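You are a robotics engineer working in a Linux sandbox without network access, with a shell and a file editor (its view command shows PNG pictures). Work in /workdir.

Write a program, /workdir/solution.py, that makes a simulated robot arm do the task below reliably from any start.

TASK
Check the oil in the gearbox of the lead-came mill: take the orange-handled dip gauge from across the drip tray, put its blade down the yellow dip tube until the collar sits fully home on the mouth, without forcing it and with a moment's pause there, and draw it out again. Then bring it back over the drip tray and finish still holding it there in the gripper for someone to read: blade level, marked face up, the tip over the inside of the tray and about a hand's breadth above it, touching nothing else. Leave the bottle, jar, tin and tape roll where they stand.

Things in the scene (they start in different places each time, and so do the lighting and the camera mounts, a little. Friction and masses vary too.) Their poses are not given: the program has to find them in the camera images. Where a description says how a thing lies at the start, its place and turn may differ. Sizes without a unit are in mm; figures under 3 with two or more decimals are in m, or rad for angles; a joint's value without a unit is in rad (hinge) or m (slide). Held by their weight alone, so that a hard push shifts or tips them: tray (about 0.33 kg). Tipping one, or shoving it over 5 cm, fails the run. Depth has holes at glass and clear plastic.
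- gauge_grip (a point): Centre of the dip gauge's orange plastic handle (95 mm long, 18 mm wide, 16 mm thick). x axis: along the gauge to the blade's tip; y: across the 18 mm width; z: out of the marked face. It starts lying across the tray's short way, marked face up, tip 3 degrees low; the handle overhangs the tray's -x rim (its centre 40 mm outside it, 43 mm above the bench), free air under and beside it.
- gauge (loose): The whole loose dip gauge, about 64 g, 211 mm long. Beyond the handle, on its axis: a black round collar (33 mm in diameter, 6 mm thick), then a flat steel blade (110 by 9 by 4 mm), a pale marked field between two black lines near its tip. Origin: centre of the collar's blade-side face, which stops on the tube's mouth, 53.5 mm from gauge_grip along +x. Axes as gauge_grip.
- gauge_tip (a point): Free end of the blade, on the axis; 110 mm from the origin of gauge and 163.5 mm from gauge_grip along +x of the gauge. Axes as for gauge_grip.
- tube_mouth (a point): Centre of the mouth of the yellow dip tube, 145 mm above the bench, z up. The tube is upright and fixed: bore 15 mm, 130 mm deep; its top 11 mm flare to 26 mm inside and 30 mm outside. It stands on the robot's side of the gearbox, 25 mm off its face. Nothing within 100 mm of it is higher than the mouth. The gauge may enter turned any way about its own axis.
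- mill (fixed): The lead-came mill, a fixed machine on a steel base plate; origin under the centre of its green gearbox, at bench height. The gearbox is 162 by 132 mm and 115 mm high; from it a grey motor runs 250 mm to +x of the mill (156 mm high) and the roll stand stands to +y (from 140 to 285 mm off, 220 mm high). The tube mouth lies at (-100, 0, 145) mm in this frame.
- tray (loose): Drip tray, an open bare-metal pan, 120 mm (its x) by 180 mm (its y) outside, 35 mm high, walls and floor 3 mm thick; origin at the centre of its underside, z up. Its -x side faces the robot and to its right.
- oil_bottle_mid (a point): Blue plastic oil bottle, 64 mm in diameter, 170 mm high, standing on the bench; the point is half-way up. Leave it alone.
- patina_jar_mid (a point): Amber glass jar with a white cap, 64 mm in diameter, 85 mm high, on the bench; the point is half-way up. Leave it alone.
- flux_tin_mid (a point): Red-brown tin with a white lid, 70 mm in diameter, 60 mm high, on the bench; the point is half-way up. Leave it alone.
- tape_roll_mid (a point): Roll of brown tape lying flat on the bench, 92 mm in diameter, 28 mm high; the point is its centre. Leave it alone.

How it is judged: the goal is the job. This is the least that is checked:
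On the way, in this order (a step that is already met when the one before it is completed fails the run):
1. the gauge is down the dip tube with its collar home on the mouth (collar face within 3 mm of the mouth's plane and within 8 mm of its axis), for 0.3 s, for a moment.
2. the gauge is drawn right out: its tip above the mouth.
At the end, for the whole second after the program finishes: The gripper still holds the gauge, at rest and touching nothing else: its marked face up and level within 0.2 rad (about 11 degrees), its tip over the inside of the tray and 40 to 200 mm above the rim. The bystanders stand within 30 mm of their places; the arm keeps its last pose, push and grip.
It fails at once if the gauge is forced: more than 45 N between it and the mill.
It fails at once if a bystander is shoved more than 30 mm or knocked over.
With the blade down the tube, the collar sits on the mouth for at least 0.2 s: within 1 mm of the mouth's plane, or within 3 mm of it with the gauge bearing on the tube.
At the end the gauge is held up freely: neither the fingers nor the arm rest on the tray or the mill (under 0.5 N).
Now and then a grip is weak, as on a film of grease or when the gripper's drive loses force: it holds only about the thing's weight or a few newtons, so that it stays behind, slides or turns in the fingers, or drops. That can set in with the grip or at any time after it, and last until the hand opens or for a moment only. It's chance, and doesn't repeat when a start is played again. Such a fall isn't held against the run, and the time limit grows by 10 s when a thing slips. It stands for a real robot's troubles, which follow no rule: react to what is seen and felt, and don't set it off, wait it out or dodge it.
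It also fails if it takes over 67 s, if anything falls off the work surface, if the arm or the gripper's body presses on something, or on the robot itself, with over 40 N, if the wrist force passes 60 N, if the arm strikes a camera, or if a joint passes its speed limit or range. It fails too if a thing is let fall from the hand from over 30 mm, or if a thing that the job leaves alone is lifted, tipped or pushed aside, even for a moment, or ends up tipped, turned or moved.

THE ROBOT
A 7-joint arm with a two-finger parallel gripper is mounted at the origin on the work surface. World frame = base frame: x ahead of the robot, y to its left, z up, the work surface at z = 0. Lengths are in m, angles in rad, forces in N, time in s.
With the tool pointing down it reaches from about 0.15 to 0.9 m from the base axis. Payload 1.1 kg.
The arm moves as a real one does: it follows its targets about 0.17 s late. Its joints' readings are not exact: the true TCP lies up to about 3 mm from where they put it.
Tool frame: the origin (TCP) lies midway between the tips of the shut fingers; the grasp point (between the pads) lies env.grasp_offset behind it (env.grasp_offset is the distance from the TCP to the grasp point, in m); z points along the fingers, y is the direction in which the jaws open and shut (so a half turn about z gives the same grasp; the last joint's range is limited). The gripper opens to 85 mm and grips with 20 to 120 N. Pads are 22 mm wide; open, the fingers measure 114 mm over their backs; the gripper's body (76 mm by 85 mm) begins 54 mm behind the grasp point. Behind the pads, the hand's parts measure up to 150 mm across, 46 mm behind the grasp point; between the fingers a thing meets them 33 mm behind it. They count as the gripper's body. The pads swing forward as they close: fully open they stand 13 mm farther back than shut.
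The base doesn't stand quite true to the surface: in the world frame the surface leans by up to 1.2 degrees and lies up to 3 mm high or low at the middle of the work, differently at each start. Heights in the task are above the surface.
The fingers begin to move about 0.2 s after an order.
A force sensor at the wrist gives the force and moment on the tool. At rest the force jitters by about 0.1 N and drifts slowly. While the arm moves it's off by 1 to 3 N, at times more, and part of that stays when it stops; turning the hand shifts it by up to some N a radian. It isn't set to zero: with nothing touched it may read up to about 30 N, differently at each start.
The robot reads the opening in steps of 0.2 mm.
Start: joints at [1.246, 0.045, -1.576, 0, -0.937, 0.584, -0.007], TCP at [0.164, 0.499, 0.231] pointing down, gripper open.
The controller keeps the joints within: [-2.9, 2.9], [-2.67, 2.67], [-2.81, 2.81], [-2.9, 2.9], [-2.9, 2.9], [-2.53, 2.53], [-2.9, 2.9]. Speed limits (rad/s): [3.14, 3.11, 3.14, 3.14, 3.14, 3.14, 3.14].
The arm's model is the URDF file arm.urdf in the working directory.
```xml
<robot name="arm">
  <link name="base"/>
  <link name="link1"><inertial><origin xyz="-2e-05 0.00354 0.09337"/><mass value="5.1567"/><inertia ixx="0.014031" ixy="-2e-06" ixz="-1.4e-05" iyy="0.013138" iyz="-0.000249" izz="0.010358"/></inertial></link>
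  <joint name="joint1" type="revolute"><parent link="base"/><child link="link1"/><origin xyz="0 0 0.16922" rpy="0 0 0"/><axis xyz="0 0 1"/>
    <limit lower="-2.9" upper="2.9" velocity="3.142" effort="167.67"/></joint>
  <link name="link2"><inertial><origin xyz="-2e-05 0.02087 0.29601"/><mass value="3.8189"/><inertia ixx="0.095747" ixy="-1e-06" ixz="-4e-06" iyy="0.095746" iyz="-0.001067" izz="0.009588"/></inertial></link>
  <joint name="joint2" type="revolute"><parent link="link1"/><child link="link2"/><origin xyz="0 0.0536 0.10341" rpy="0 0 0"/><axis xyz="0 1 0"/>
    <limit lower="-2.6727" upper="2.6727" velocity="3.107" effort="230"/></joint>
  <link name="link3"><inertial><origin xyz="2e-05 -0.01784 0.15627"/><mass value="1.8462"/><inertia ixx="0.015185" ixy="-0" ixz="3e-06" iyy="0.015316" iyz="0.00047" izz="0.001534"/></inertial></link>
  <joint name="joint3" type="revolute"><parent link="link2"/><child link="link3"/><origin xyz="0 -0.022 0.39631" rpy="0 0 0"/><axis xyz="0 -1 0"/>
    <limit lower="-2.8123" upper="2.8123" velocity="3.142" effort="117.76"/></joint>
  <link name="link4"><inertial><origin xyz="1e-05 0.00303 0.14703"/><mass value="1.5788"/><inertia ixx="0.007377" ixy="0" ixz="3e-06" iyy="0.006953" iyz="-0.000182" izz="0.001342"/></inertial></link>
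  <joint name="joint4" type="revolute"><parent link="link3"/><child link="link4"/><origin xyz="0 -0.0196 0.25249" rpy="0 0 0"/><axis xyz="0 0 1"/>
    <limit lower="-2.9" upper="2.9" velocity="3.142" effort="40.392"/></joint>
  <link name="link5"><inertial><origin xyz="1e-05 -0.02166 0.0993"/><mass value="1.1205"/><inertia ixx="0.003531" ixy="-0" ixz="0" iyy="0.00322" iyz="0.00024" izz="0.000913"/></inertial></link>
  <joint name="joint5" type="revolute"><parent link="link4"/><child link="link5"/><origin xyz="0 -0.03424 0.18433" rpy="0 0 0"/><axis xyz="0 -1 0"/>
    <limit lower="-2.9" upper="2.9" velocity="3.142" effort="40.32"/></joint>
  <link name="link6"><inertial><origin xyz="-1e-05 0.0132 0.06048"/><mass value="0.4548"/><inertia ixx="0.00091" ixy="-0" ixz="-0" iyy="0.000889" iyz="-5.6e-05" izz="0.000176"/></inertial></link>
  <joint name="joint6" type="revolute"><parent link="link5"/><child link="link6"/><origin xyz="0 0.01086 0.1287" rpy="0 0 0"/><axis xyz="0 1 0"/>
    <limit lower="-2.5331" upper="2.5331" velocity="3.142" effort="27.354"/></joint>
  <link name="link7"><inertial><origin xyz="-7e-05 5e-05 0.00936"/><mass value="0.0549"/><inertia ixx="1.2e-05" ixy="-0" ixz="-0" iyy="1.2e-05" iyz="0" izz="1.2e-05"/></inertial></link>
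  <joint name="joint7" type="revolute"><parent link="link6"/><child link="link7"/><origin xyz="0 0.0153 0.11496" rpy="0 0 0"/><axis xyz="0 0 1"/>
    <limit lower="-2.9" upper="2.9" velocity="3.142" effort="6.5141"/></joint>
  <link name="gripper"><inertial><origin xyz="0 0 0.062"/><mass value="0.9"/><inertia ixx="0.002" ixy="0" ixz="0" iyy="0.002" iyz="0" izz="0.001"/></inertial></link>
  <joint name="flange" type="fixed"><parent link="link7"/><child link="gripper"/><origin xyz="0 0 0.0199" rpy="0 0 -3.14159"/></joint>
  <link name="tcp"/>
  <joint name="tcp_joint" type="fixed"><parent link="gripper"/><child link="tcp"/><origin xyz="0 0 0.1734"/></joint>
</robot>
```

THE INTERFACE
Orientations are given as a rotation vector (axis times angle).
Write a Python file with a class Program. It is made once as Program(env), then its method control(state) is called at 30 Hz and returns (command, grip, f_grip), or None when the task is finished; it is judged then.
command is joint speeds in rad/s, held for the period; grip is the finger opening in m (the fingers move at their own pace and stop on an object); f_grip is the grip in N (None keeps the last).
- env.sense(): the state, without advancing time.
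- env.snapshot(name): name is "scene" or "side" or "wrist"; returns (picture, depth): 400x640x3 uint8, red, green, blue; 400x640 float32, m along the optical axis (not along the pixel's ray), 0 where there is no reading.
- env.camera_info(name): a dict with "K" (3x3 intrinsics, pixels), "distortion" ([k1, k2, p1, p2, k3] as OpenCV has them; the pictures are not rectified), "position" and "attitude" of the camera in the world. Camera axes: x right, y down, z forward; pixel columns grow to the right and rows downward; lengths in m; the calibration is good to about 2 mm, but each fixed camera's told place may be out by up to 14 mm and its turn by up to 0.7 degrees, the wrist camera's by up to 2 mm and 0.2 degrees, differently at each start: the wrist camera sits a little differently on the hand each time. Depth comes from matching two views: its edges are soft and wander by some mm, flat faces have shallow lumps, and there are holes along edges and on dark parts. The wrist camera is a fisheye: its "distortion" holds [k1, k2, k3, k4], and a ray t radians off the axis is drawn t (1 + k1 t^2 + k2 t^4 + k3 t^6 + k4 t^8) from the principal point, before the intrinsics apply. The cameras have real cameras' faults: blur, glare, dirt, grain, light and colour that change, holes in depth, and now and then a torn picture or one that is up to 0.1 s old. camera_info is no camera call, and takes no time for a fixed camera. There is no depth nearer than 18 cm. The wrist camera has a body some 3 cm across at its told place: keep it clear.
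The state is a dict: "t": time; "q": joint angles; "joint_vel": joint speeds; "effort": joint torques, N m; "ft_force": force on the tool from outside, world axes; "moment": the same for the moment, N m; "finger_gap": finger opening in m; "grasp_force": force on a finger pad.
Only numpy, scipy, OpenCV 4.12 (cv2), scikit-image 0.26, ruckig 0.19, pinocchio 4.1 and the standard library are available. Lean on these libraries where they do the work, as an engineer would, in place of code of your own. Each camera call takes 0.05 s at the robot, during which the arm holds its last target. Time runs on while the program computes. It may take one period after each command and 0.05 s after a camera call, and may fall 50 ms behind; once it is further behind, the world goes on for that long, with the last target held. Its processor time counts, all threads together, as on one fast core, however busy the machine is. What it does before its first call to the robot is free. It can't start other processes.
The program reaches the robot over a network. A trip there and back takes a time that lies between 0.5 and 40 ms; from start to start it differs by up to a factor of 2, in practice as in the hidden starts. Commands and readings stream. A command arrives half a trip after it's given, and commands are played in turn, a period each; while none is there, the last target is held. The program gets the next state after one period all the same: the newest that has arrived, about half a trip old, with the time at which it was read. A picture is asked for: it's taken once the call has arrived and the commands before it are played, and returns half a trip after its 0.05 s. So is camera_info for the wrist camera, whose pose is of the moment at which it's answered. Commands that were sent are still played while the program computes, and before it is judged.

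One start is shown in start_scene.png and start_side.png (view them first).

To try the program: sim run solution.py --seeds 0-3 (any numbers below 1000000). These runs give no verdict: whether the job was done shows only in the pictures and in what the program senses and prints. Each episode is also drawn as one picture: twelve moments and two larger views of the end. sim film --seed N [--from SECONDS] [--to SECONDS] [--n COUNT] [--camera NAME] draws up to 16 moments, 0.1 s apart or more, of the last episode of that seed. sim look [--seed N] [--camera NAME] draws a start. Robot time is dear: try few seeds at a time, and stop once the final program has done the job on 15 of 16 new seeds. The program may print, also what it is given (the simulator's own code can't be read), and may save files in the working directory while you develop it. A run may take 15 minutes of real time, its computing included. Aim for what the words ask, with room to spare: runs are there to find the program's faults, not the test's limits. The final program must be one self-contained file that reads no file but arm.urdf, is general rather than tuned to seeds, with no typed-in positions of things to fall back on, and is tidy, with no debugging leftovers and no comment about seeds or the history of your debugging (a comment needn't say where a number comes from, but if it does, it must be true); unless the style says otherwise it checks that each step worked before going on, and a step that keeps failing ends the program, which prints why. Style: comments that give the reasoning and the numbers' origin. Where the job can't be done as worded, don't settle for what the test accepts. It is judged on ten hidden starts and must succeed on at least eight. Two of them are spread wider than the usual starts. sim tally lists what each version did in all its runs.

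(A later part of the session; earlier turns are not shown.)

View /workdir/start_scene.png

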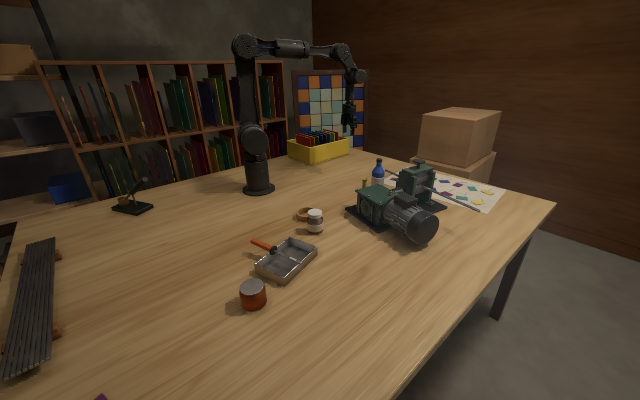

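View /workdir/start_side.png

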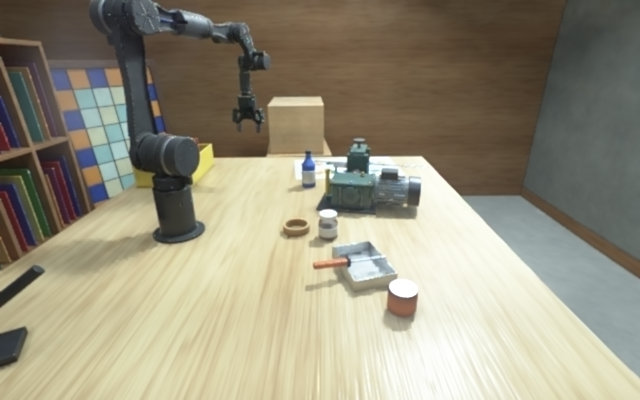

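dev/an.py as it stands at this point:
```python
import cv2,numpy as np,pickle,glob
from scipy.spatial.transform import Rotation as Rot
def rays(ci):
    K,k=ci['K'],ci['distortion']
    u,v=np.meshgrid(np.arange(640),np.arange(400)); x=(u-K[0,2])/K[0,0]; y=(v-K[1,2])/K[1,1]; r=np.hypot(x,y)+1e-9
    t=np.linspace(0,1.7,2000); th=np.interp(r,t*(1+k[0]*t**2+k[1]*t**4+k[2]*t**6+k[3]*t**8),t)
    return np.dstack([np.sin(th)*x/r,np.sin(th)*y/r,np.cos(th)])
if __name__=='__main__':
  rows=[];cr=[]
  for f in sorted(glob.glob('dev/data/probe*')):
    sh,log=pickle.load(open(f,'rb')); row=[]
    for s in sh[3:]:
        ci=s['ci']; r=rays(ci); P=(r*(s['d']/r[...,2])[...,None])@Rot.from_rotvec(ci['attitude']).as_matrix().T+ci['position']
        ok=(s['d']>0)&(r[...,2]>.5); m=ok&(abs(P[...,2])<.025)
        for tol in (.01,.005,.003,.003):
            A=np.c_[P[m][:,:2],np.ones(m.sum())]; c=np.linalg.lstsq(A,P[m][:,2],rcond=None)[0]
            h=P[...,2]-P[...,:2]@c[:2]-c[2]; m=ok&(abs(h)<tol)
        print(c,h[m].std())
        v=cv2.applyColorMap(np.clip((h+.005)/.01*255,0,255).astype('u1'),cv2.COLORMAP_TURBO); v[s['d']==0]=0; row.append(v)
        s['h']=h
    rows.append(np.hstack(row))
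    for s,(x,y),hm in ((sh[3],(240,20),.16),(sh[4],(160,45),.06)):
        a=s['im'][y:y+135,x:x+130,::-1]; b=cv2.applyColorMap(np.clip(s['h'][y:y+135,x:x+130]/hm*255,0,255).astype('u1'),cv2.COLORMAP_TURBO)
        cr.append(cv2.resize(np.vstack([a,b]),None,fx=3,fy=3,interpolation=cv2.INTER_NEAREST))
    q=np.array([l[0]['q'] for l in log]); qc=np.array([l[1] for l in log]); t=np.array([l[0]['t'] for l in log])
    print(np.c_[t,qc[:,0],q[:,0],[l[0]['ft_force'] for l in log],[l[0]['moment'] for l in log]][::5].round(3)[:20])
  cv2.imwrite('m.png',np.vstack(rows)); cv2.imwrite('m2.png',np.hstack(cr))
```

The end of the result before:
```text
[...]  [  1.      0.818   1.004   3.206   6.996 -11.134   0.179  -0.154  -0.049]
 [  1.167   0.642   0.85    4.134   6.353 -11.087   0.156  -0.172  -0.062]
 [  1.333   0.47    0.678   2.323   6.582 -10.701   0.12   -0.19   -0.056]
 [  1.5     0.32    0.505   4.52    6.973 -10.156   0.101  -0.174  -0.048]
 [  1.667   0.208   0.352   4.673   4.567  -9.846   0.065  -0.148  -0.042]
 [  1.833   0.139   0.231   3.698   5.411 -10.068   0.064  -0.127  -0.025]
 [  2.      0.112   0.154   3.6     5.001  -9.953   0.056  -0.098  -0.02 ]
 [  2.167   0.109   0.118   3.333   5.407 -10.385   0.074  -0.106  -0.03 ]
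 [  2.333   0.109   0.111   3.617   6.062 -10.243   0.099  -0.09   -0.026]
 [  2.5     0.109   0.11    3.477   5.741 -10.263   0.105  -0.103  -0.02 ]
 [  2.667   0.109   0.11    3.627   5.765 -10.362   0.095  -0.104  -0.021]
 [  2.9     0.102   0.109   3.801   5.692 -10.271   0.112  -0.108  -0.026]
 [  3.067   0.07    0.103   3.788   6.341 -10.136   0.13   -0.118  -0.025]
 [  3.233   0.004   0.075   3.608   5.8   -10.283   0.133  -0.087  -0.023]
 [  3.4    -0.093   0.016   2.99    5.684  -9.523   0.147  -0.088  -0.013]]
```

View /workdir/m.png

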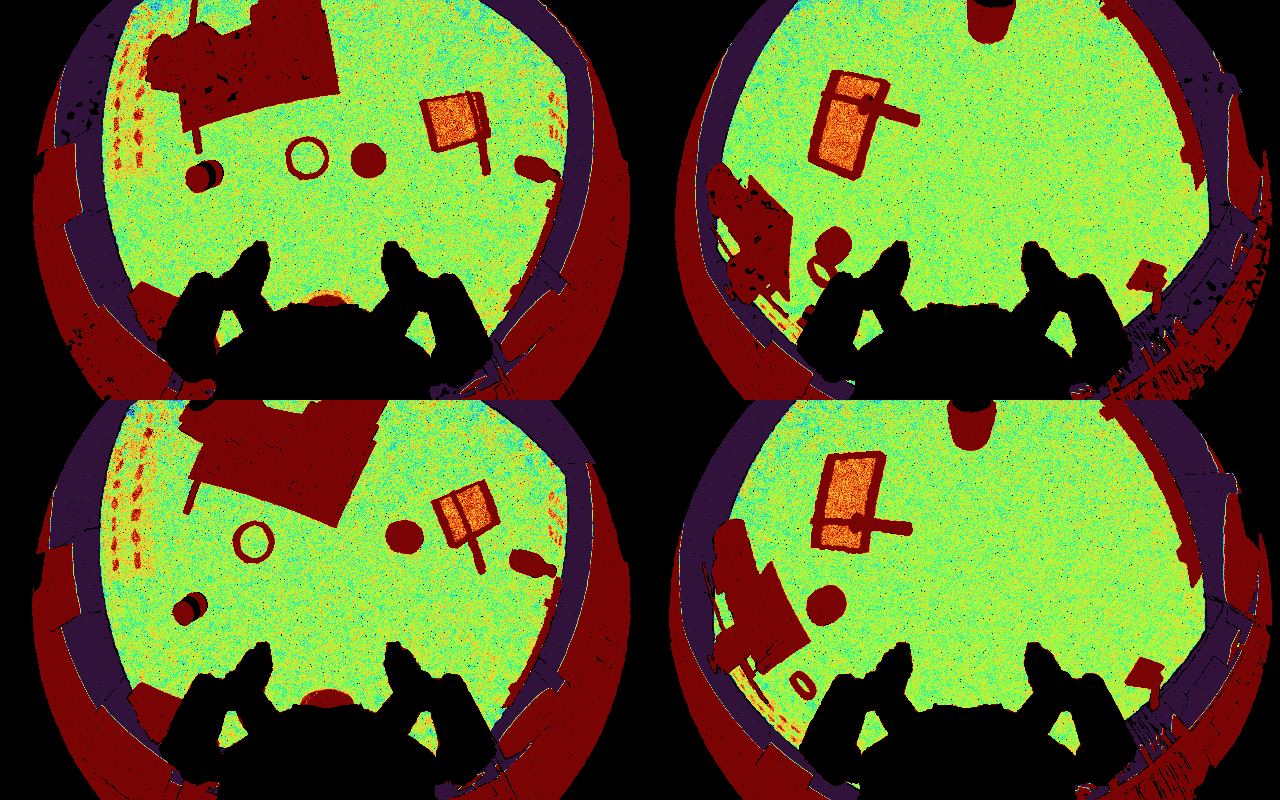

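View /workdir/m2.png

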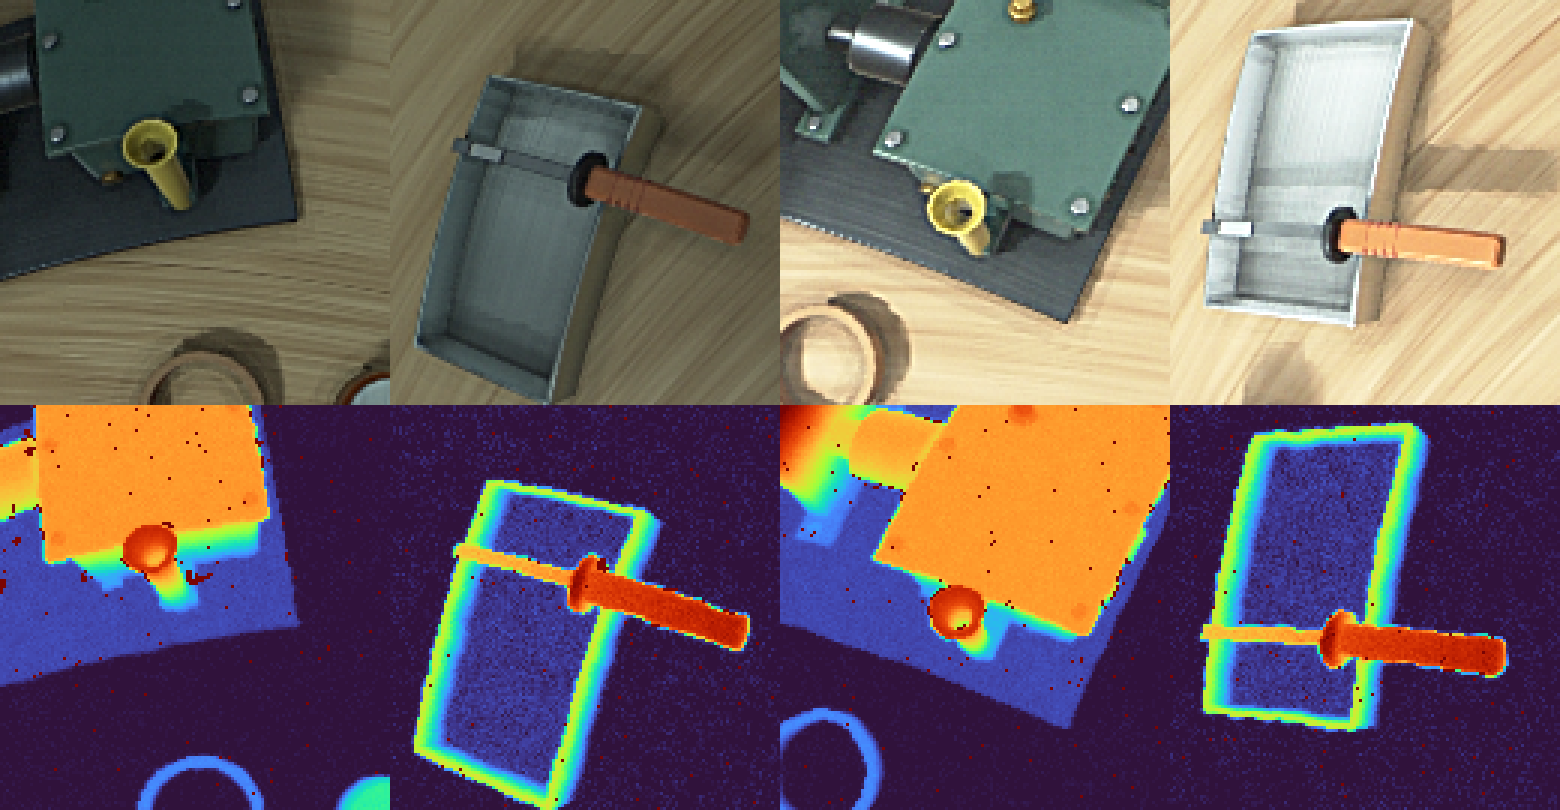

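```bash
cd /workdir; cat > solution.py <<'E'
"""Check the oil in the lead-came mill's gearbox with the dip gauge.

All measuring is done with the wrist camera, at rest. The handle is gripped at a slant, so that
the hand comes from above both when the gauge lies level and when it stands in the tube, and so
that the camera looks along the blade. Over the tube, blade and mouth are measured in the same
picture, which cancels the errors of the joint readings and of the camera's mount. The collar is
seated by force. The gauge's place in the fingers is measured again at every stop; after a slip
it is gripped afresh, wherever it then is.

Units are m, rad, N, s. Poses are 4x4 matrices. "The task" is the task description.
"""
import os

import cv2
import numpy as np
import pinocchio as pin
from scipy.interpolate import CubicSpline
from scipy.optimize import least_squares
from scipy.spatial import cKDTree

DT = 1 / 30

# Sizes from the task. Gauge frame: origin on the collar's blade side, x to the tip.
HANDLE_X = -0.0535
HANDLE_HALF = np.array([0.0475, 0.009, 0.008])
BLADE_HALF = np.array([0.055, 0.0045, 0.002])
BLADE = 0.110
COLLAR_RADIUS, COLLAR_THICK = 0.0165, 0.006
MOUTH_HEIGHT = 0.145
TRAY_HALF = np.array([0.060, 0.090])
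TRAY_HEIGHT = 0.035
# The tube's wall in section, (radius, height above the mouth): up the bore, over the flare and
# down the outside. The outside below the flare is not given: it takes the rim's 2 mm wall.
TUBE_SECTION = np.array([[7.5, -40], [7.5, -11], [13, 0], [15, 0], [9.5, -11], [9.5, -40]]) / 1000

# Angle between the fingers and the gauge's axis. At 50 degrees the handle's tail passes the
# finger links about 27 mm behind the grasp point, short of the 33 mm at which it would meet them.
SLANT = np.radians(50)
OPENING = 0.050         # 16 mm free on each side of the handle
GRIP_FORCE = 80.0       # the gauge's weight hangs some 6 cm ahead of the pads and tries to turn it
STANDOFF = 0.10         # from here the whole handle is beyond the depth camera's 18 cm blind zone
HOVER = 0.035           # tip above the mouth; from here the blade hides none of the rim
READING_HEIGHT = 0.10   # a hand's breadth above the tray's rim
SEAT_FORCE = 6.0        # twice the sensor's error in motion, far below the 45 N that is forcing
JAM_FORCE = 10.0
DWELL = 1.0
TRIES = 4


class Failure(Exception):
    """A step keeps failing: the program ends."""


class Dropped(Exception):
    """The gauge is no longer between the fingers."""


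# ---------------------------------------------------------------------------------- geometry

def unit(v):
    return v / np.linalg.norm(v)


def pose(rotation, position):
    T = np.eye(4)
    T[:3, :3], T[:3, 3] = rotation, position
    return T


def frame(x, z_hint, position):
    """The pose with this x axis whose z axis is nearest to z_hint."""
    x = unit(x)
    y = unit(np.cross(z_hint, x))
    return pose(np.column_stack([x, y, np.cross(x, y)]), position)


def shifted(T, offset):
    return pose(T[:3, :3], T[:3, 3] + offset)


def to_world(T, points):
    return points @ T[:3, :3].T + T[:3, 3]


def to_local(T, points):
    return (points - T[:3, 3]) @ T[:3, :3]


def on_axis(gauge, x):
    return gauge[:3, 3] + x * gauge[:3, 0]


def turned(v, axis, angle):
    return pin.exp3(axis * angle) @ v


def angle_between(a, b):
    return np.arccos(np.clip(unit(a) @ unit(b), -1, 1))


def box_distance(points, half):
    d = np.abs(points) - half
    return np.linalg.norm(np.maximum(d, 0), axis=-1) + np.minimum(d.max(axis=-1), 0)


def gauge_distance(p):
    """Signed distance to the gauge's surface, of points in its frame."""
    section = np.column_stack([p[:, 0] + COLLAR_THICK / 2, np.hypot(p[:, 1], p[:, 2])])
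    return np.minimum.reduce([box_distance(p - [HANDLE_X, 0, 0], HANDLE_HALF),
                              box_distance(p - [BLADE / 2, 0, 0], BLADE_HALF),
                              box_distance(section, [COLLAR_THICK / 2, COLLAR_RADIUS])])


def tube_distance(offsets, up):
    """Distance to the tube's wall, of points given from the centre of its mouth."""
    z = offsets @ up
    p = np.column_stack([np.linalg.norm(offsets - np.outer(z, up), axis=1), z])[:, None]
    start, edge = TUBE_SECTION[:-1], np.diff(TUBE_SECTION, axis=0)
    along = np.clip(((p - start) * edge).sum(-1) / (edge ** 2).sum(-1), 0, 1)
    return np.linalg.norm(p - start - along[..., None] * edge, axis=-1).min(axis=1)


def robust_fit(residuals, start):
    """Fit with 1 mm, the depth noise on the bench, as the scale beyond which points count less."""
    return least_squares(residuals, start, loss="cauchy", f_scale=0.001, x_scale=0.001,
                         ftol=1e-4, gtol=None, max_nfev=30)


def thinned(points, count):
    return points[::len(points) // count + 1]


def blobs(mask, least):
    """The flat pixel indices of each connected patch of at least `least` pixels."""
    count, labels, stats, _ = cv2.connectedComponentsWithStats(mask.astype(np.uint8))
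    index = np.flatnonzero(mask)
    labels = labels.ravel()[index]
    return [index[labels == i] for i in range(1, count) if stats[i, cv2.CC_STAT_AREA] >= least]


# ------------------------------------------------------------------------------------ seeing

class Fisheye:
    """The wrist camera's lens and its mount on the tool."""

    def __init__(self, info, tool):
        self.K, self.k = np.asarray(info["K"], float), np.asarray(info["distortion"], float)
        camera = pose(pin.exp3(np.asarray(info["attitude"], float)), info["position"])
        self.mount = np.linalg.inv(tool) @ camera
        u, v = np.meshgrid(np.arange(640), np.arange(400))
        x, y = (u - self.K[0, 2]) / self.K[0, 0], (v - self.K[1, 2]) / self.K[1, 1]
        radius = np.hypot(x, y) + 1e-9
        table = np.linspace(0, 1.5, 1500)
        angle = np.interp(radius, table * np.polyval([*self.k[::-1], 1], table ** 2), table)
        # Rays of unit depth. Beyond 70 degrees, depth along the axis says little about range.
        self.rays = np.dstack([np.tan(angle) * x / radius, np.tan(angle) * y / radius,
                               np.ones_like(x)]).astype(np.float32)
        self.usable = angle < np.radians(70)

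    def pixels(self, points):
        """Where points given in the camera's frame are drawn."""
        return cv2.fisheye.projectPoints(points.reshape(-1, 1, 3), np.zeros(3), np.zeros(3),
                                         self.K, self.k)[0].reshape(-1, 2)


class View:
    """One wrist picture as a coloured cloud of points in the world, with heights above the bench."""

    def __init__(self, lens, picture, depth, tool, bench=None):
        self.lens, self.picture, self.tool = lens, picture, tool
        self.camera = tool @ lens.mount
        self.valid = (depth > 0) & lens.usable
        self.points = cv2.transform(lens.rays * depth[..., None], self.camera[:3])
        self.bench = self.fit_bench() if bench is None else bench
        self.height = cv2.transform(self.points, self.bench[None])
        # Colour ratios are taken against the bench's, which removes the light's level and tint.
        log = np.log(cv2.GaussianBlur(picture, (3, 3), 0.7).astype(np.float32) + 4)
        red, yellow = log[..., 0] - log[..., 1], log[..., 1] - log[..., 2]
        wood = (self.valid & (np.abs(self.height) < 0.005))[::4, ::4]
        if not wood.any():
            wood = self.lens.usable[::4, ::4]
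        self.red = red - np.median(red[::4, ::4][wood])
        self.yellow = yellow - np.median(yellow[::4, ::4][wood])

    def fit_bench(self):
        """The bench's plane as (unit normal, offset). It lies within 25 mm of z = 0 in reach."""
        p = self.points[::4, ::4][self.valid[::4, ::4]].astype(float)
        rows = np.column_stack([p[:, :2], np.ones(len(p))])
        fit = np.zeros(3)
        for band in (0.025, 0.010, 0.005, 0.003):
            near = np.abs(p[:, 2] - rows @ fit) < band
            fit = np.linalg.lstsq(rows[near], p[near, 2], rcond=None)[0]
        return np.array([-fit[0], -fit[1], 1, -fit[2]]) / np.hypot(1, np.hypot(*fit[:2]))

    def at(self, index):
        return self.points.reshape(-1, 3)[index].astype(float)

    def brightness(self, points):
        """The picture's grey level at points of the world."""
        uv = self.lens.pixels(to_local(self.camera, points)).astype(np.float32)
        grey = self.picture.mean(axis=2, dtype=np.float32)
        return cv2.remap(grey, uv[None, :, 0], uv[None, :, 1], cv2.INTER_LINEAR)[0]


def fit_mouth(view, guess):
    """The centre of the tube's mouth, from the depth points near a guess; None if they don't fit."""
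    up = view.bench[:3]
    p = view.points[view.valid & (np.abs(view.height - MOUTH_HEIGHT + 0.005) < 0.016)].astype(float)
    p = p[np.linalg.norm(p[:, :2] - guess[:2], axis=1) < 0.026]
    if len(p) < 40:
        return None
    p = thinned(p, 500)
    top = p[p @ up > np.percentile(p @ up, 90) - 0.004]
    start = np.append(np.percentile(top[:, :2], [3, 97], axis=0).mean(axis=0), top[:, 2].mean() + 0.001)
    fit = robust_fit(lambda c: tube_distance(p - start - c, up), np.zeros(3))
    mouth = start + fit.x
    if np.mean(fit.fun < 0.002) < 0.65 or abs(view.bench @ [*mouth, 1] - MOUTH_HEIGHT) > 0.008:
        return None
    return mouth


def find_mouth(view):
    """The yellowest 30 mm ring that tops everything round it at the mouth's height."""
    high = view.valid & (view.height > MOUTH_HEIGHT - 0.012)
    best, best_yellow = None, 0.1
    for index in blobs(high, 30):
        p = view.at(index)
        span = np.ptp(np.percentile(p[:, :2], [3, 97], axis=0), axis=0)
        top = np.percentile(view.height.ravel()[index], 90)
        yellow = np.median(view.yellow.ravel()[index] - view.red.ravel()[index])
        if 0.018 < span.min() and span.max() < 0.042 and top < MOUTH_HEIGHT + 0.01 and yellow > best_yellow:
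            mouth = fit_mouth(view, p.mean(axis=0))
            if mouth is not None:
                best, best_yellow = mouth, yellow
    return best


def fit_gauge(view, handle):
    """The gauge's pose (but for a half turn about its axis) from points on an orange patch, and
    a score; None unless the patch is a 95 mm bar with a collar or blade at one end."""
    centre = np.median(handle, axis=0)
    handle = handle[np.linalg.norm(handle - centre, axis=1) < 0.075]
    if len(handle) < 30:
        return None
    for _ in range(2):
        axis = np.linalg.svd(handle - handle.mean(axis=0), full_matrices=False)[2][0]
        centre = handle.mean(axis=0)
        off = np.linalg.norm(np.cross(handle - centre, axis), axis=1)
        if np.median(off) > 0.009:
            return None
        handle = handle[off < 0.014]
    ends = np.percentile((handle - centre) @ axis, [1, 99])
    if not 0.065 < ends[1] - ends[0] < 0.110:
        return None
    toward = unit(view.camera[:3, 3] - centre)
    toward = unit(toward - axis * (toward @ axis))
    centre = centre + axis * ends.mean() - toward * 0.007

    cloud = view.points[view.valid & (view.height > 0.003)].astype(float)
    cloud = cloud[np.linalg.norm(np.cross(cloud - centre, axis), axis=1) < 0.024]
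    if abs(axis[2]) > 0.7:      # standing: it can only stand on its blade
        axis = -axis * np.sign(axis[2])
    else:                       # lying: the collar and blade carry the bar on at one end
        s = (cloud - centre) @ axis
        near = np.linalg.norm(np.cross(cloud - centre, axis), axis=1) < 0.014
        reach = [len(np.unique(np.round(s[near & (k * s > 0.055) & (k * s < 0.165)] / 0.005))) for k in (1, -1)]
        axis = axis * (1 if reach[0] >= reach[1] else -1)
    start = frame(axis, toward, centre - HANDLE_X * axis)
    local = to_local(start, cloud)
    keep = gauge_distance(local) < 0.007
    if axis[2] < -0.7:          # what shows beyond the collar is the tube
        keep &= local[:, 0] < 0
    local = thinned(local[keep], 500)
    if len(local) < 30:
        return None

    def moved(x):               # turns are scaled to the motion they give at the surface or the tip
        return pose(pin.exp3(x[3:] / [0.02, 0.1, 0.1]), x[:3])

    fit = min((robust_fit(lambda x: gauge_distance(to_local(moved(x), local)), [0, 0, 0, 0.02 * roll, 0, 0])
               for roll in (-0.5, 0.5, 1.57)), key=lambda f: f.cost)
    score = np.mean(np.abs(fit.fun) < 0.002)
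    return (start @ moved(fit.x), score) if score > 0.55 else None


def find_gauge(view):
    """The loose gauge's pose, or None. Of all that stands on the bench only the handle and the
    tin are much redder than the wood, and the tin is no bar."""
    raised = view.valid & (view.height > 0.004) & (view.height < 0.30)
    for redness in (0.16, 0.10, 0.25):
        mask = cv2.morphologyEx((raised & (view.red > redness)).astype(np.uint8), cv2.MORPH_CLOSE, np.ones((3, 3)))
        fits = [fit_gauge(view, view.at(index[raised.ravel()[index]])) for index in blobs(mask, 50)]
        fits = [f for f in fits if f]
        if fits:
            return max(fits, key=lambda f: f[1])[0]
    return None


def fit_tray(view, guess):
    """The tray's pose, with the origin at rim height, from a rough one; None if no rim fits."""
    p = view.points[view.valid & (np.abs(view.height - TRAY_HEIGHT + 0.008) < 0.011)].astype(float)
    p = to_local(guess, p)[:, :2]
    p = thinned(p[box_distance(p, TRAY_HALF) < 0.08], 800)
    if len(p) < 60:
        return None

    def on_tray(x):             # the turn is scaled to the motion it gives at the corners
        return (p - x[:2]) @ pin.exp3(np.array([0, 0, x[2] / 0.1]))[:2, :2]

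    def off_wall(x):
        return box_distance(on_tray(x), TRAY_HALF - 0.0015)

    starts = [np.array([0, y, turn]) for y in np.arange(-0.08, 0.081, 0.008) for turn in (-0.02, -0.01, 0, 0.01, 0.02)]
    fit = robust_fit(off_wall, max(starts, key=lambda x: np.sum(np.abs(off_wall(x)) < 0.006)))
    wall = on_tray(fit.x)[np.abs(fit.fun) < 0.004]
    sides = [np.sum(k * wall[:, i] > TRAY_HALF[i] - 0.006) for i in (0, 1) for k in (1, -1)]
    if sorted(sides)[1] < 15:   # one wall may be hidden
        return None
    return guess @ pose(pin.exp3(np.array([0, 0, fit.x[2] / 0.1])), [*fit.x[:2], 0])


def gauge_in_hand(view, grasp_offset):
    """The held gauge's pose in the tool frame, from the depth points on its blade, or None.

    The jaws keep the gauge in the tool's xz plane, and the blade on a line that passes near the
    grasp point. The frame's z axis is taken on the camera's side, whichever face that is.
    """
    p = to_local(view.tool, view.points[view.valid]) + [0, 0, grasp_offset]
    p = p[np.abs(p[:, 1]) < 0.012]
    p = p[np.hypot(p[:, 0], p[:, 2]) < 0.225]
    if len(p) < 60:
        return None
    slants = np.radians(np.arange(-20, 100.0))
    across = np.outer(np.cos(slants), p[:, 0]) - np.outer(np.sin(slants), p[:, 2])
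    edges = np.arange(-0.030, 0.0301, 0.0015)
    votes = np.array([np.histogram(row, edges)[0] for row in across])
    i, j = np.unravel_index(np.argmax(votes[:, 1:] + votes[:, :-1]), (len(slants), len(edges) - 2))
    axis = np.array([np.sin(slants[i]), 0, np.cos(slants[i])])
    blade = p[np.abs(across[i] - edges[j + 1]) < 0.003]
    if len(blade) < 60:
        return None
    # Keep the longest unbroken run: further along the same line may stand the tube.
    blade = blade[np.argsort(blade @ axis)]
    blade = max(np.split(blade, np.flatnonzero(np.diff(blade @ axis) > 0.012) + 1), key=len)
    if len(blade) < 60 or np.ptp(blade @ axis) < 0.04:
        return None
    face = blade
    for band in (0.002, 0.0015, 0.0015):
        centre = face.mean(axis=0)
        line = np.linalg.svd((face - centre) * [1, 0, 1], full_matrices=False)[2][0]
        axis = line * np.sign(line @ axis)
        normal = np.array([axis[2], 0, -axis[0]])
        face = blade[np.abs((blade - centre) @ normal) < band]
    tip = centre + axis * np.sort((face - centre) @ axis)[-4] - normal * BLADE_HALF[2]
    if np.ptp(np.percentile(face[:, 1], [5, 95])) > 0.015 or not 0.11 < tip @ axis < 0.215:
        return None
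    return frame(axis, normal, tip - BLADE * axis - [0, 0, grasp_offset])


class Obstacles:
    """What stands on the bench, as points."""

    def __init__(self, view, gauge=None):
        self.bench = view.bench
        raised = cv2.morphologyEx((view.valid & (view.height > 0.006)).astype(np.uint8), cv2.MORPH_OPEN, np.ones((2, 2)))
        p = view.points[(raised > 0) & view.valid & (view.height < 0.35)].astype(float)
        reach = np.hypot(p[:, 0], p[:, 1])
        p = p[(reach > 0.15) & (reach < 1.1)]       # nearer than this is the robot's own base
        if gauge is not None:
            p = p[gauge_distance(to_local(gauge, p)) > 0.007]
        # The sides of tall things may be hidden, or of glass: fill in below their tops.
        tall = self.gridded(p[p[:, 2] > 0.06], 0.008)
        below = np.vstack([tall - [0, 0, drop] for drop in np.arange(0.02, 0.2, 0.02)])
        self.tree = cKDTree(np.vstack([self.gridded(p, 0.003), self.gridded(below[below[:, 2] > 0], 0.012)]),
                            balanced_tree=False, compact_nodes=False)

    @staticmethod
    def gridded(points, cell):
        return points[np.unique(np.round(points / cell) @ [1, 1e4, 1e8], return_index=True)[1]]

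    def clearance(self, spheres):
        """The least gap between spheres (x, y, z, radius) and anything, counted up to 5 cm."""
        centres, radii = spheres[:, :3], spheres[:, 3]
        gap = min(0.05, (centres @ self.bench[:3] + self.bench[3] - radii).min())
        for radius in np.unique(radii):
            nearest = self.tree.query(centres[radii == radius], distance_upper_bound=max(radius + gap, 1e-3))[0]
            gap = min(gap, nearest.min() - radius)
        return gap


# ------------------------------------------------------------------------------------ the arm

class Arm:
    LIMIT = np.array([2.9, 2.67, 2.81, 2.9, 2.9, 2.53, 2.9]) - 0.08
    # The start's elbow-up bend. The spare joint is used to stay near it.
    POSTURE = np.array([0, 0.05, -1.58, 0, -0.94, 0.58, 0])
    POSTURE_WEIGHT = np.array([0, 0.3, 0.3, 1, 1, 1, 0])

    def __init__(self):
        beside = os.path.join(os.path.dirname(os.path.abspath(globals().get("__file__", "."))), "arm.urdf")
        self.model = pin.buildModelFromUrdf(beside if os.path.exists(beside) else "arm.urdf")
        self.data = self.model.createData()
        self.tcp = self.model.getFrameId("tcp")

    def tool(self, q):
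        pin.framesForwardKinematics(self.model, self.data, q)
        return self.data.oMf[self.tcp].homogeneous

    def track(self, target, q, steps=12, pull=0.0):
        """The joints near q that put the tool at target (damped least squares), or None."""
        for _ in range(steps):
            T = self.tool(q)
            error = np.concatenate([target[:3, 3] - T[:3, 3], pin.log3(target[:3, :3] @ T[:3, :3].T)])
            if not pull and np.abs(error).max() < 1e-6:
                break
            J = pin.computeFrameJacobian(self.model, self.data, q, self.tcp, pin.LOCAL_WORLD_ALIGNED)
            drift = pull * self.POSTURE_WEIGHT * (self.POSTURE - q)
            step = drift + J.T @ np.linalg.solve(J @ J.T + 1e-5 * np.eye(6), error - J @ drift)
            q = q + step * min(1, 0.3 / (np.abs(step).max() + 1e-12))
        return q if pull or (np.abs(error).max() < 1e-3 and np.all(np.abs(q) < self.LIMIT)) else None

    def solve(self, target):
        """Elbow-up joints for a tool pose, or None."""
        q = self.POSTURE.copy()
        wrist = target[:3, 3] - 0.3 * target[:3, 2]
        q[0] = np.arctan2(wrist[1], wrist[0])
        spin = self.tool(q)[:3, :3].T @ target[:3, :3]
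        q[6] = np.arctan2(spin[1, 0] - spin[0, 1], spin[0, 0] + spin[1, 1])
        q = self.track(target, q, steps=18, pull=0.4)
        q[6] = (q[6] + np.pi) % (2 * np.pi) - np.pi
        q = self.track(target, q)
        # Beyond 2 rad of wrist bend the camera nears the forearm.
        return q if q is not None and q[2] < -0.3 and np.abs(q[4:6]).max() < 2.0 else None

    @staticmethod
    def hand_spheres(opening, held=None):
        """Spheres round the hand (sizes from the task), its camera and the held gauge; tool frame."""
        y = opening / 2
        rows = [[0, 0, -0.115, 0.046], [0, 0, -0.165, 0.046], [0.084, 0, -0.144, 0.025], [0.05, 0, -0.155, 0.025]]
        for k in (1, -1):
            rows += [[x, k * (y + 0.007), z, 0.0075] for x in (-0.005, 0.005) for z in (-0.006, -0.018, -0.03)]
            rows += [[0, k * (y + 0.012), -0.048, 0.017], [0, k * max(y + 0.014, 0.038), -0.072, 0.02]]
        if held is not None:
            rows += [[*on_axis(held, x), 0.017 if x < 0.01 else 0.0075] for x in np.linspace(-0.09, BLADE, 11)]
        return np.array(rows)

    def spheres(self, q, hand):
        """The hand's spheres and generous ones round the wrist, in the world."""
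        T = self.tool(q)
        j4, j5, j6, j7 = (self.data.oMi[i].translation for i in (4, 5, 6, 7))
        wrist = [[*p, 0.07] for p in (j4, (j4 + j5) / 2, j5, (j5 + j6) / 2, j6)] + [[*(j6 + 2 * j7) / 3, 0.046]]
        return np.vstack([np.column_stack([to_world(T, hand[:, :3]), hand[:, 3]]), wrist])


# ------------------------------------------------------------------------------------ the job

class Program:
    """The job is a generator that yields one period's joint speeds at a time."""

    def __init__(self, env):
        self.env, self.arm = env, Arm()
        self.state = env.sense()
        self.target = np.array(self.state["q"], float)      # the sum of the speeds commanded
        self.lens = Fisheye(env.camera_info("wrist"), self.arm.tool(self.target))
        self.grip = 0.085
        self.bench = self.up = self.obstacles = self.mouth = self.tray = None
        self.held = None        # the gauge in the tool frame, while the fingers have it
        self.dipped = False
        self.job = self.run()

    def control(self, state):
        self.state = state
        try:
            return next(self.job), self.grip, GRIP_FORCE
        except StopIteration:
            return None
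        except Failure as failure:
            self.say(f"giving up: {failure}")
            return None

    def say(self, text):
        print(f"{self.state['t']:5.1f} s  {text}")

    # ---- motion

    def tool(self):
        return self.arm.tool(np.array(self.state["q"], float))

    def aim(self):
        """The tool pose last commanded."""
        return self.arm.tool(self.target)

    def force(self):
        return np.array(self.state["ft_force"], float)

    def step(self, q):
        speeds, self.target = (q - self.target) / DT, q
        yield speeds

    def wait(self, seconds):
        for _ in range(round(seconds / DT)):
            yield np.zeros(7)

    def settle(self):
        """Let the arm catch up (0.17 s) and stand long enough for a stale picture (0.1 s)."""
        yield from self.wait(0.3)
        for _ in range(15):
            if np.abs(self.state["joint_vel"]).max() < 0.01:
                break
            yield from self.wait(DT)
        yield from self.wait(0.1)

    def rest_force(self):
        """The force sensor's zero for this posture."""
        readings = []
        for _ in range(4):
            yield from self.wait(DT)
            readings.append(self.force())
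        return np.mean(readings, axis=0)

    def follow(self, path, speed, guard=None):
        """Run along a joint path with a minimum-jerk time law; False if the guard stopped it."""
        points = np.array([to_world(self.arm.tool(q), np.array([[0, 0, 0], [0.12, 0, 0.09]])) for q in path])
        segments = len(path) - 1
        # That law's top speed is 1.875 times its mean. Joints are held to 1.8 of their 3.1 rad/s.
        pace = max(np.linalg.norm(np.diff(points, axis=0), axis=2).max() / speed, np.abs(np.diff(path, axis=0)).max() / 1.8)
        travel = np.linalg.norm(np.diff(points, axis=0), axis=2).sum(axis=0).max()
        # Its top acceleration is 5.77 travel / time^2, here held to 2 m/s^2.
        ticks = int(max(1.875 * pace * segments, np.sqrt(5.77 * travel / 2.0), 0.25) / DT) + 1
        spline = CubicSpline(np.linspace(0, 1, len(path)), path)
        u = np.arange(1, ticks + 1) / ticks
        for q in spline(u ** 3 * (10 - 15 * u + 6 * u * u)):
            if guard and guard():
                return False
            yield from self.step(q)
        return True

    def line(self, goal, speed, guard=None):
        """Move the tool straight to a pose."""
        start, path = self.aim(), [self.target]
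        turn = pin.log3(goal[:3, :3] @ start[:3, :3].T)
        for u in np.linspace(0, 1, 9)[1:]:
            between = pose(pin.exp3(u * turn) @ start[:3, :3], (1 - u) * start[:3, 3] + u * goal[:3, 3])
            path.append(self.arm.track(between, path[-1]))
            if path[-1] is None:
                raise Failure("a straight move leaves the arm's range")
        return (yield from self.follow(np.array(path), speed, guard))

    def clearance(self, path, opening=None):
        hand = self.arm.hand_spheres(self.grip if opening is None else opening, self.held)
        return self.obstacles.clearance(np.vstack([self.arm.spheres(q, hand) for q in path]))

    def travel(self, goal):
        """Go to joints `goal` along the lowest arch that keeps 3 cm from everything, or as
        much as the two ends do."""
        start, u = self.target, np.linspace(0, 1, 25)[:, None]
        path = start + u * (goal - start)
        if self.obstacles is not None:
            wanted = min(0.03, self.clearance([start, goal]) - 0.003)
            best = self.clearance(path)
            for rise in (0.06, 0.12, 0.2, 0.3):
                if best >= wanted:
                    break
                a, b = (self.arm.track(shifted(self.arm.tool(q), rise * self.up), q) for q in (start, goal))
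                if a is not None and b is not None:
                    arch = (1 - u) ** 3 * start + 3 * u * (1 - u) * ((1 - u) * a + u * b) + u ** 3 * goal
                    gap = self.clearance(arch)
                    if gap > best:
                        path, best = arch, gap
            if best < min(wanted, 0.01):
                raise Failure("there is no clear way for the arm")
        yield from self.follow(path, 0.8)
        yield from self.settle()

    def choose(self, options):
        """Of (cost, tool pose, further poses to be clear at), the joints that best combine a
        low cost, room to spare and a short way."""
        best, best_cost = None, np.inf
        for cost, goal, others in options:
            q = self.arm.solve(goal) if cost < best_cost else None
            if q is None:
                continue
            path = [q] + [self.arm.track(T, q) for T in others]
            if any(p is None for p in path):
                continue
            cost += 0.5 * np.abs(q - self.target).max() + 3 * max(0, np.abs(np.array(path)[:, 6]).max() - 2.4)
            if cost < best_cost:
                hand = self.arm.hand_spheres(self.grip, None if others else self.held)
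                gap = self.obstacles.clearance(np.vstack([self.arm.spheres(p, hand) for p in path]))
                cost += 60 * (0.05 - gap)
                if gap > 0.008 and cost < best_cost:
                    best, best_cost = q, cost
        return best

    # ---- looking

    def look(self, own_bench=False):
        picture, depth = self.env.snapshot("wrist")
        self.state = self.env.sense()
        return View(self.lens, picture, depth, self.tool(), None if own_bench else self.bench)

    def overview(self, bearing, reach=0.5):
        """Put the camera 0.55 m above the bench, looking straight down."""
        out = np.array([np.cos(bearing), np.sin(bearing), 0])
        camera = frame(np.cross(out, [0, 0, 1]), [0, 0, -1], reach * out + [0, 0, 0.55])
        yield from self.travel(self.arm.solve(camera @ np.linalg.inv(self.lens.mount)))

    def survey(self):
        """Find the bench, the tube, the gauge and the tray under it. The lens takes in the arm's
        whole front from one place; the other bearings are for when something is hidden."""
        for bearing in (-0.25, -0.6, 0.15, -0.25):
            yield from self.overview(bearing)
            for _ in range(2):
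                view = self.look(own_bench=True)
                self.bench, self.up = view.bench, view.bench[:3]
                if self.mouth is None:
                    self.mouth = find_mouth(view)
                gauge = find_gauge(view)
                if gauge is not None and self.tray is None:
                    # The handle's centre starts 40 mm outside the tray's -x rim.
                    centre = on_axis(gauge, HANDLE_X + 0.04 + TRAY_HALF[0])
                    centre += self.up * (TRAY_HEIGHT - self.bench @ [*centre, 1])
                    self.tray = fit_tray(view, frame(np.cross(np.cross(self.up, gauge[:3, 0]), self.up), self.up, centre))
                missing = [name for name, found in (("tube", self.mouth), ("gauge", gauge), ("tray", self.tray)) if found is None]
                if not missing:
                    self.obstacles = Obstacles(view, gauge)
                    return gauge
                yield from self.wait(0.1)
        raise Failure("can't find the " + ", ".join(missing))

    def measure_grip(self):
        """Update the gauge's place in the fingers. Returns the view, and whether it has moved."""
        for _ in range(TRIES):
            view = self.look()
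            held = gauge_in_hand(view, self.env.grasp_offset)
            if held is not None:
                moved = np.linalg.norm(on_axis(held, BLADE) - on_axis(self.held, BLADE))
                self.say(f"in hand {np.degrees(np.arctan2(held[0,0],held[2,0])):.1f} {(held[:3,3]*1000).round(1)} moved {moved*1000:.1f} gap {self.state['finger_gap']*1000:.1f} f {self.state['grasp_force']:.1f}")
                self.held = held
                return view, moved
            yield from self.wait(0.1)
        raise Failure("no blade")

    # ---- the steps

    def grasp_pose(self, gauge, slant, along, out):
        fingers = np.cos(slant) * gauge[:3, 0] - np.sin(slant) * gauge[:3, 2]
        camera_side = np.sin(slant) * gauge[:3, 0] + np.cos(slant) * gauge[:3, 2]
        point = on_axis(gauge, HANDLE_X + along) + out * gauge[:3, 2]
        return frame(camera_side, fingers, point + self.env.grasp_offset * fingers)

    def pick(self, gauge):
        gauge = frame(gauge[:3, 0], self.up, gauge[:3, 3])
        grasp = self.grasp_pose(gauge, SLANT, 0.0, 0.0)
        self.grip = OPENING
        yield from self.travel(self.arm.solve(shifted(grasp, -STANDOFF * grasp[:3, 2])))
        view = self.look()
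        g2 = find_gauge(view)
        self.say(f"gauge {gauge[:3,3].round(4)} {gauge[:3,0].round(3)} -> {g2[:3,3].round(4)} {g2[:3,0].round(3)} {g2[:3,2].round(2)}")
        gauge = frame(g2[:3, 0], self.up, g2[:3, 3])
        grasp = self.grasp_pose(gauge, SLANT, 0.0, 0.0)
        yield from self.line(grasp, 0.2)
        yield from self.wait(0.2)
        self.grip = 0.0
        yield from self.wait(1.0)
        self.held = np.linalg.inv(self.tool()) @ gauge
        yield from self.line(shifted(self.aim(), 0.06 * self.up), 0.15)
        yield from self.settle()
        yield from self.measure_grip()

    def over_tube(self, facing, height):
        """The tool pose that hangs the gauge upright with its collar `height` above the mouth."""
        return frame(-self.up, facing, self.mouth + height * self.up) @ np.linalg.inv(self.held)

    def dip(self):
        facings = [turned(np.array([1.0, 0, 0]), self.up, a) for a in np.radians(np.arange(0, 360, 20))]
        q = self.choose([(0, self.over_tube(f, BLADE + HOVER), [self.over_tube(f, 0)]) for f in facings])
        self.say(f"hover {q.round(2)}")
        yield from self.travel(q)
        for _ in range(TRIES):
            view, moved = yield from self.measure_grip()
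            mouth = fit_mouth(view, self.mouth)
            self.say(f"mouth moved {((mouth-self.mouth)*1000).round(1)}")
            self.mouth = mouth
            gauge = view.tool @ self.held
            goal = self.over_tube(gauge[:3, 2], BLADE + HOVER)
            off = np.linalg.norm(np.cross(on_axis(gauge, BLADE) - mouth, self.up))
            lean = angle_between(gauge[:3, 0], -self.up)
            yield from self.line(goal @ np.linalg.inv(view.tool) @ self.aim(), 0.1)
            yield from self.settle()
            if off < 0.002 and lean < 0.02:
                break
        zero = yield from self.rest_force()
        top = self.aim()
        goal = top.copy()
        seated = 0
        speed = 0
        while seated < DWELL:
            f = self.force() - zero
            push = f @ self.up
            side = f - push * self.up
            collar = ((goal @ self.held)[:3, 3] - self.mouth) @ self.up
            limit = np.interp(collar, [0.004, 0.02, BLADE - 0.03, BLADE - 0.012, BLADE + 0.003, BLADE + 0.02], [0.005, 0.06, 0.06, 0.015, 0.015, 0.05])
            speed = min(limit, speed + 0.2 * DT)
            if collar < 0.008 or push > JAM_FORCE:
                speed = np.clip((SEAT_FORCE - push) * 0.001, -0.01, limit)
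            n = np.linalg.norm(side)
            goal = shifted(goal, DT * (-speed * self.up + 0.001 * side * max(0, 1 - 2.5 / (n + 1e-9))))
            yield from self.step(self.arm.track(goal, self.target))
            if push > SEAT_FORCE / 2 and collar < 0.008:
                seated += DT
            if collar < -0.01:
                break
        self.look()
        yield from self.line(shifted(goal, (BLADE + HOVER) * self.up), 0.15)
        yield from self.settle()
        yield from self.measure_grip()

    def over_tray(self, heading):
        return frame(heading, self.up, self.tray[:3, 3] + READING_HEIGHT * self.up - BLADE * heading) @ np.linalg.inv(self.held)

    def present(self):
        q = self.choose([(abs(a), self.over_tray(turned(self.tray[:3, 0], self.up, a)), []) for a in (0, 0.4, -0.4, 0.8, -0.8, 1.3, -1.3)])
        yield from self.travel(q)
        view, moved = yield from self.measure_grip()
        t = fit_tray(view, self.tray)
        self.say(f"tray {self.tray[:3,3].round(3)} {t}")

    def run(self):
        gauge = yield from self.survey()
        self.say(f"mouth {self.mouth.round(4)} tray {self.tray[:3,3].round(3)}")
        yield from self.pick(gauge)
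        yield from self.dip()
        yield from self.present()
E
cat > dev/hook.py <<'E'


import pickle as _pk, time as _tm
_P = Program
class Program(_P):
    def __init__(s, env):
        s._shots=[]; s._log=[]; s._txt=[]; s._name=f"dev/data/run_{_tm.time():.0f}_{os.getpid()}.pkl"
        super().__init__(env)
    def say(s,t):
        s._txt.append((s.state['t'],t)); super().say(t)
    def look(s, *a, **k):
        snap=s.env.snapshot; rec={}
        class E:
            def __getattr__(e,n): return getattr(env,n)
            def snapshot(e,n):
                rec['im'],rec['d']=env.snapshot(n); return rec['im'],rec['d']
        env=s.env; s.env=E()
        try: v=super().look(*a,**k)
        finally: s.env=env
        rec.update(t=s.state['t'],tool=v.tool,bench=v.bench,held=s.held,mouth=s.mouth,tray=s.tray,gap=s.state['finger_gap']); s._shots.append(rec)
        return v
    def control(s, st):
        try: r=super().control(st)
        except Exception:
            import traceback; print(traceback.format_exc()); r=None
        s._log.append((st,s.target.copy(),s.grip))
        if r is None:
            print(s._name)
            _pk.dump(dict(shots=s._shots,log=s._log,txt=s._txt,K=s.lens.K,k=s.lens.k,mount=s.lens.mount),open(s._name,'wb'))
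        return r
E
cat > dev/go.sh <<'E'
#!/bin/bash
cd /workdir; cat solution.py dev/hook.py $2 > dev_run.py; sim run dev_run.py --seeds $1
E
chmod +x dev/go.sh
cat > dev/t0.py <<'E'
import sys; sys.path.insert(0,'.')
from solution import *
import pickle,glob,time
np.set_printoptions(suppress=True,precision=4,linewidth=150)
for f in sorted(glob.glob('dev/data/probe*')):
    sh,log=pickle.load(open(f,'rb')); lens=Fisheye(sh[2]['ci'],sh[2]['T'])
    for s in sh[3:]:
        t=time.time(); v=View(lens,s['im'],s['d'],s['T']); t1=time.time(); m=find_mouth(v); t2=time.time(); g=find_gauge(v); t3=time.time()
        print(m, None if g is None else (g[:3,3],g[:3,0],g[:3,2]))
        if g is not None:
            up=v.bench[:3]; c=on_axis(g,HANDLE_X+.1); tr=fit_tray(v,frame(np.cross(np.cross(up,g[:3,0]),up),up,c)); print(' tray',None if tr is None else (tr[:3,3],tr[:3,0]))
        t4=time.time(); o=Obstacles(v,g); print(np.diff([t,t1,t2,t3,t4,time.time()]),o.tree.n)
a=Arm()
E
OMP_NUM_THREADS=1 python dev/t0.py
```

```text
[0.602  0.1339 0.1421] (array([ 0.5735, -0.3   ,  0.0373]), array([ 0.8992,  0.4323, -0.068 ]), array([ 0.1186, -0.0913,  0.9887]))
 tray (array([ 0.596 , -0.2396,  0.0347]), array([ 0.9029,  0.4297, -0.0157]))
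[0.0215 0.0238 0.1755 0.0267 0.0259] 23281
[0.6055 0.1346 0.1448] (array([ 0.577 , -0.2986,  0.0407]), array([ 0.8995,  0.4323, -0.0629]), array([0.0354, 0.0714, 0.9968]))
 tray (array([ 0.5983, -0.2422,  0.0383]), array([ 0.9021,  0.4314, -0.0116]))
[0.1441 0.0176 0.2112 0.025  0.0183] 20368
[0.5649 0.1135 0.1501] (array([ 0.5645, -0.2661,  0.0404]), array([ 0.8028,  0.5948, -0.0422]), array([ 0.0731, -0.028 ,  0.9969]))
 tray (array([ 0.624 , -0.2681,  0.0379]), array([0.8042, 0.5942, 0.0086]))
[0.0135 0.0395 0.1219 0.0178 0.021 ] 24441
[0.5664 0.111  0.1536] (array([ 0.5665, -0.2663,  0.0439]), array([ 0.7997,  0.5992, -0.0385]), array([0.0442, 0.0052, 0.999 ]))
 tray (array([ 0.6242, -0.2719,  0.0416]), array([0.8063, 0.5913, 0.0129]))
[0.0107 0.012  0.0912 0.0193 0.0168] 22408
```

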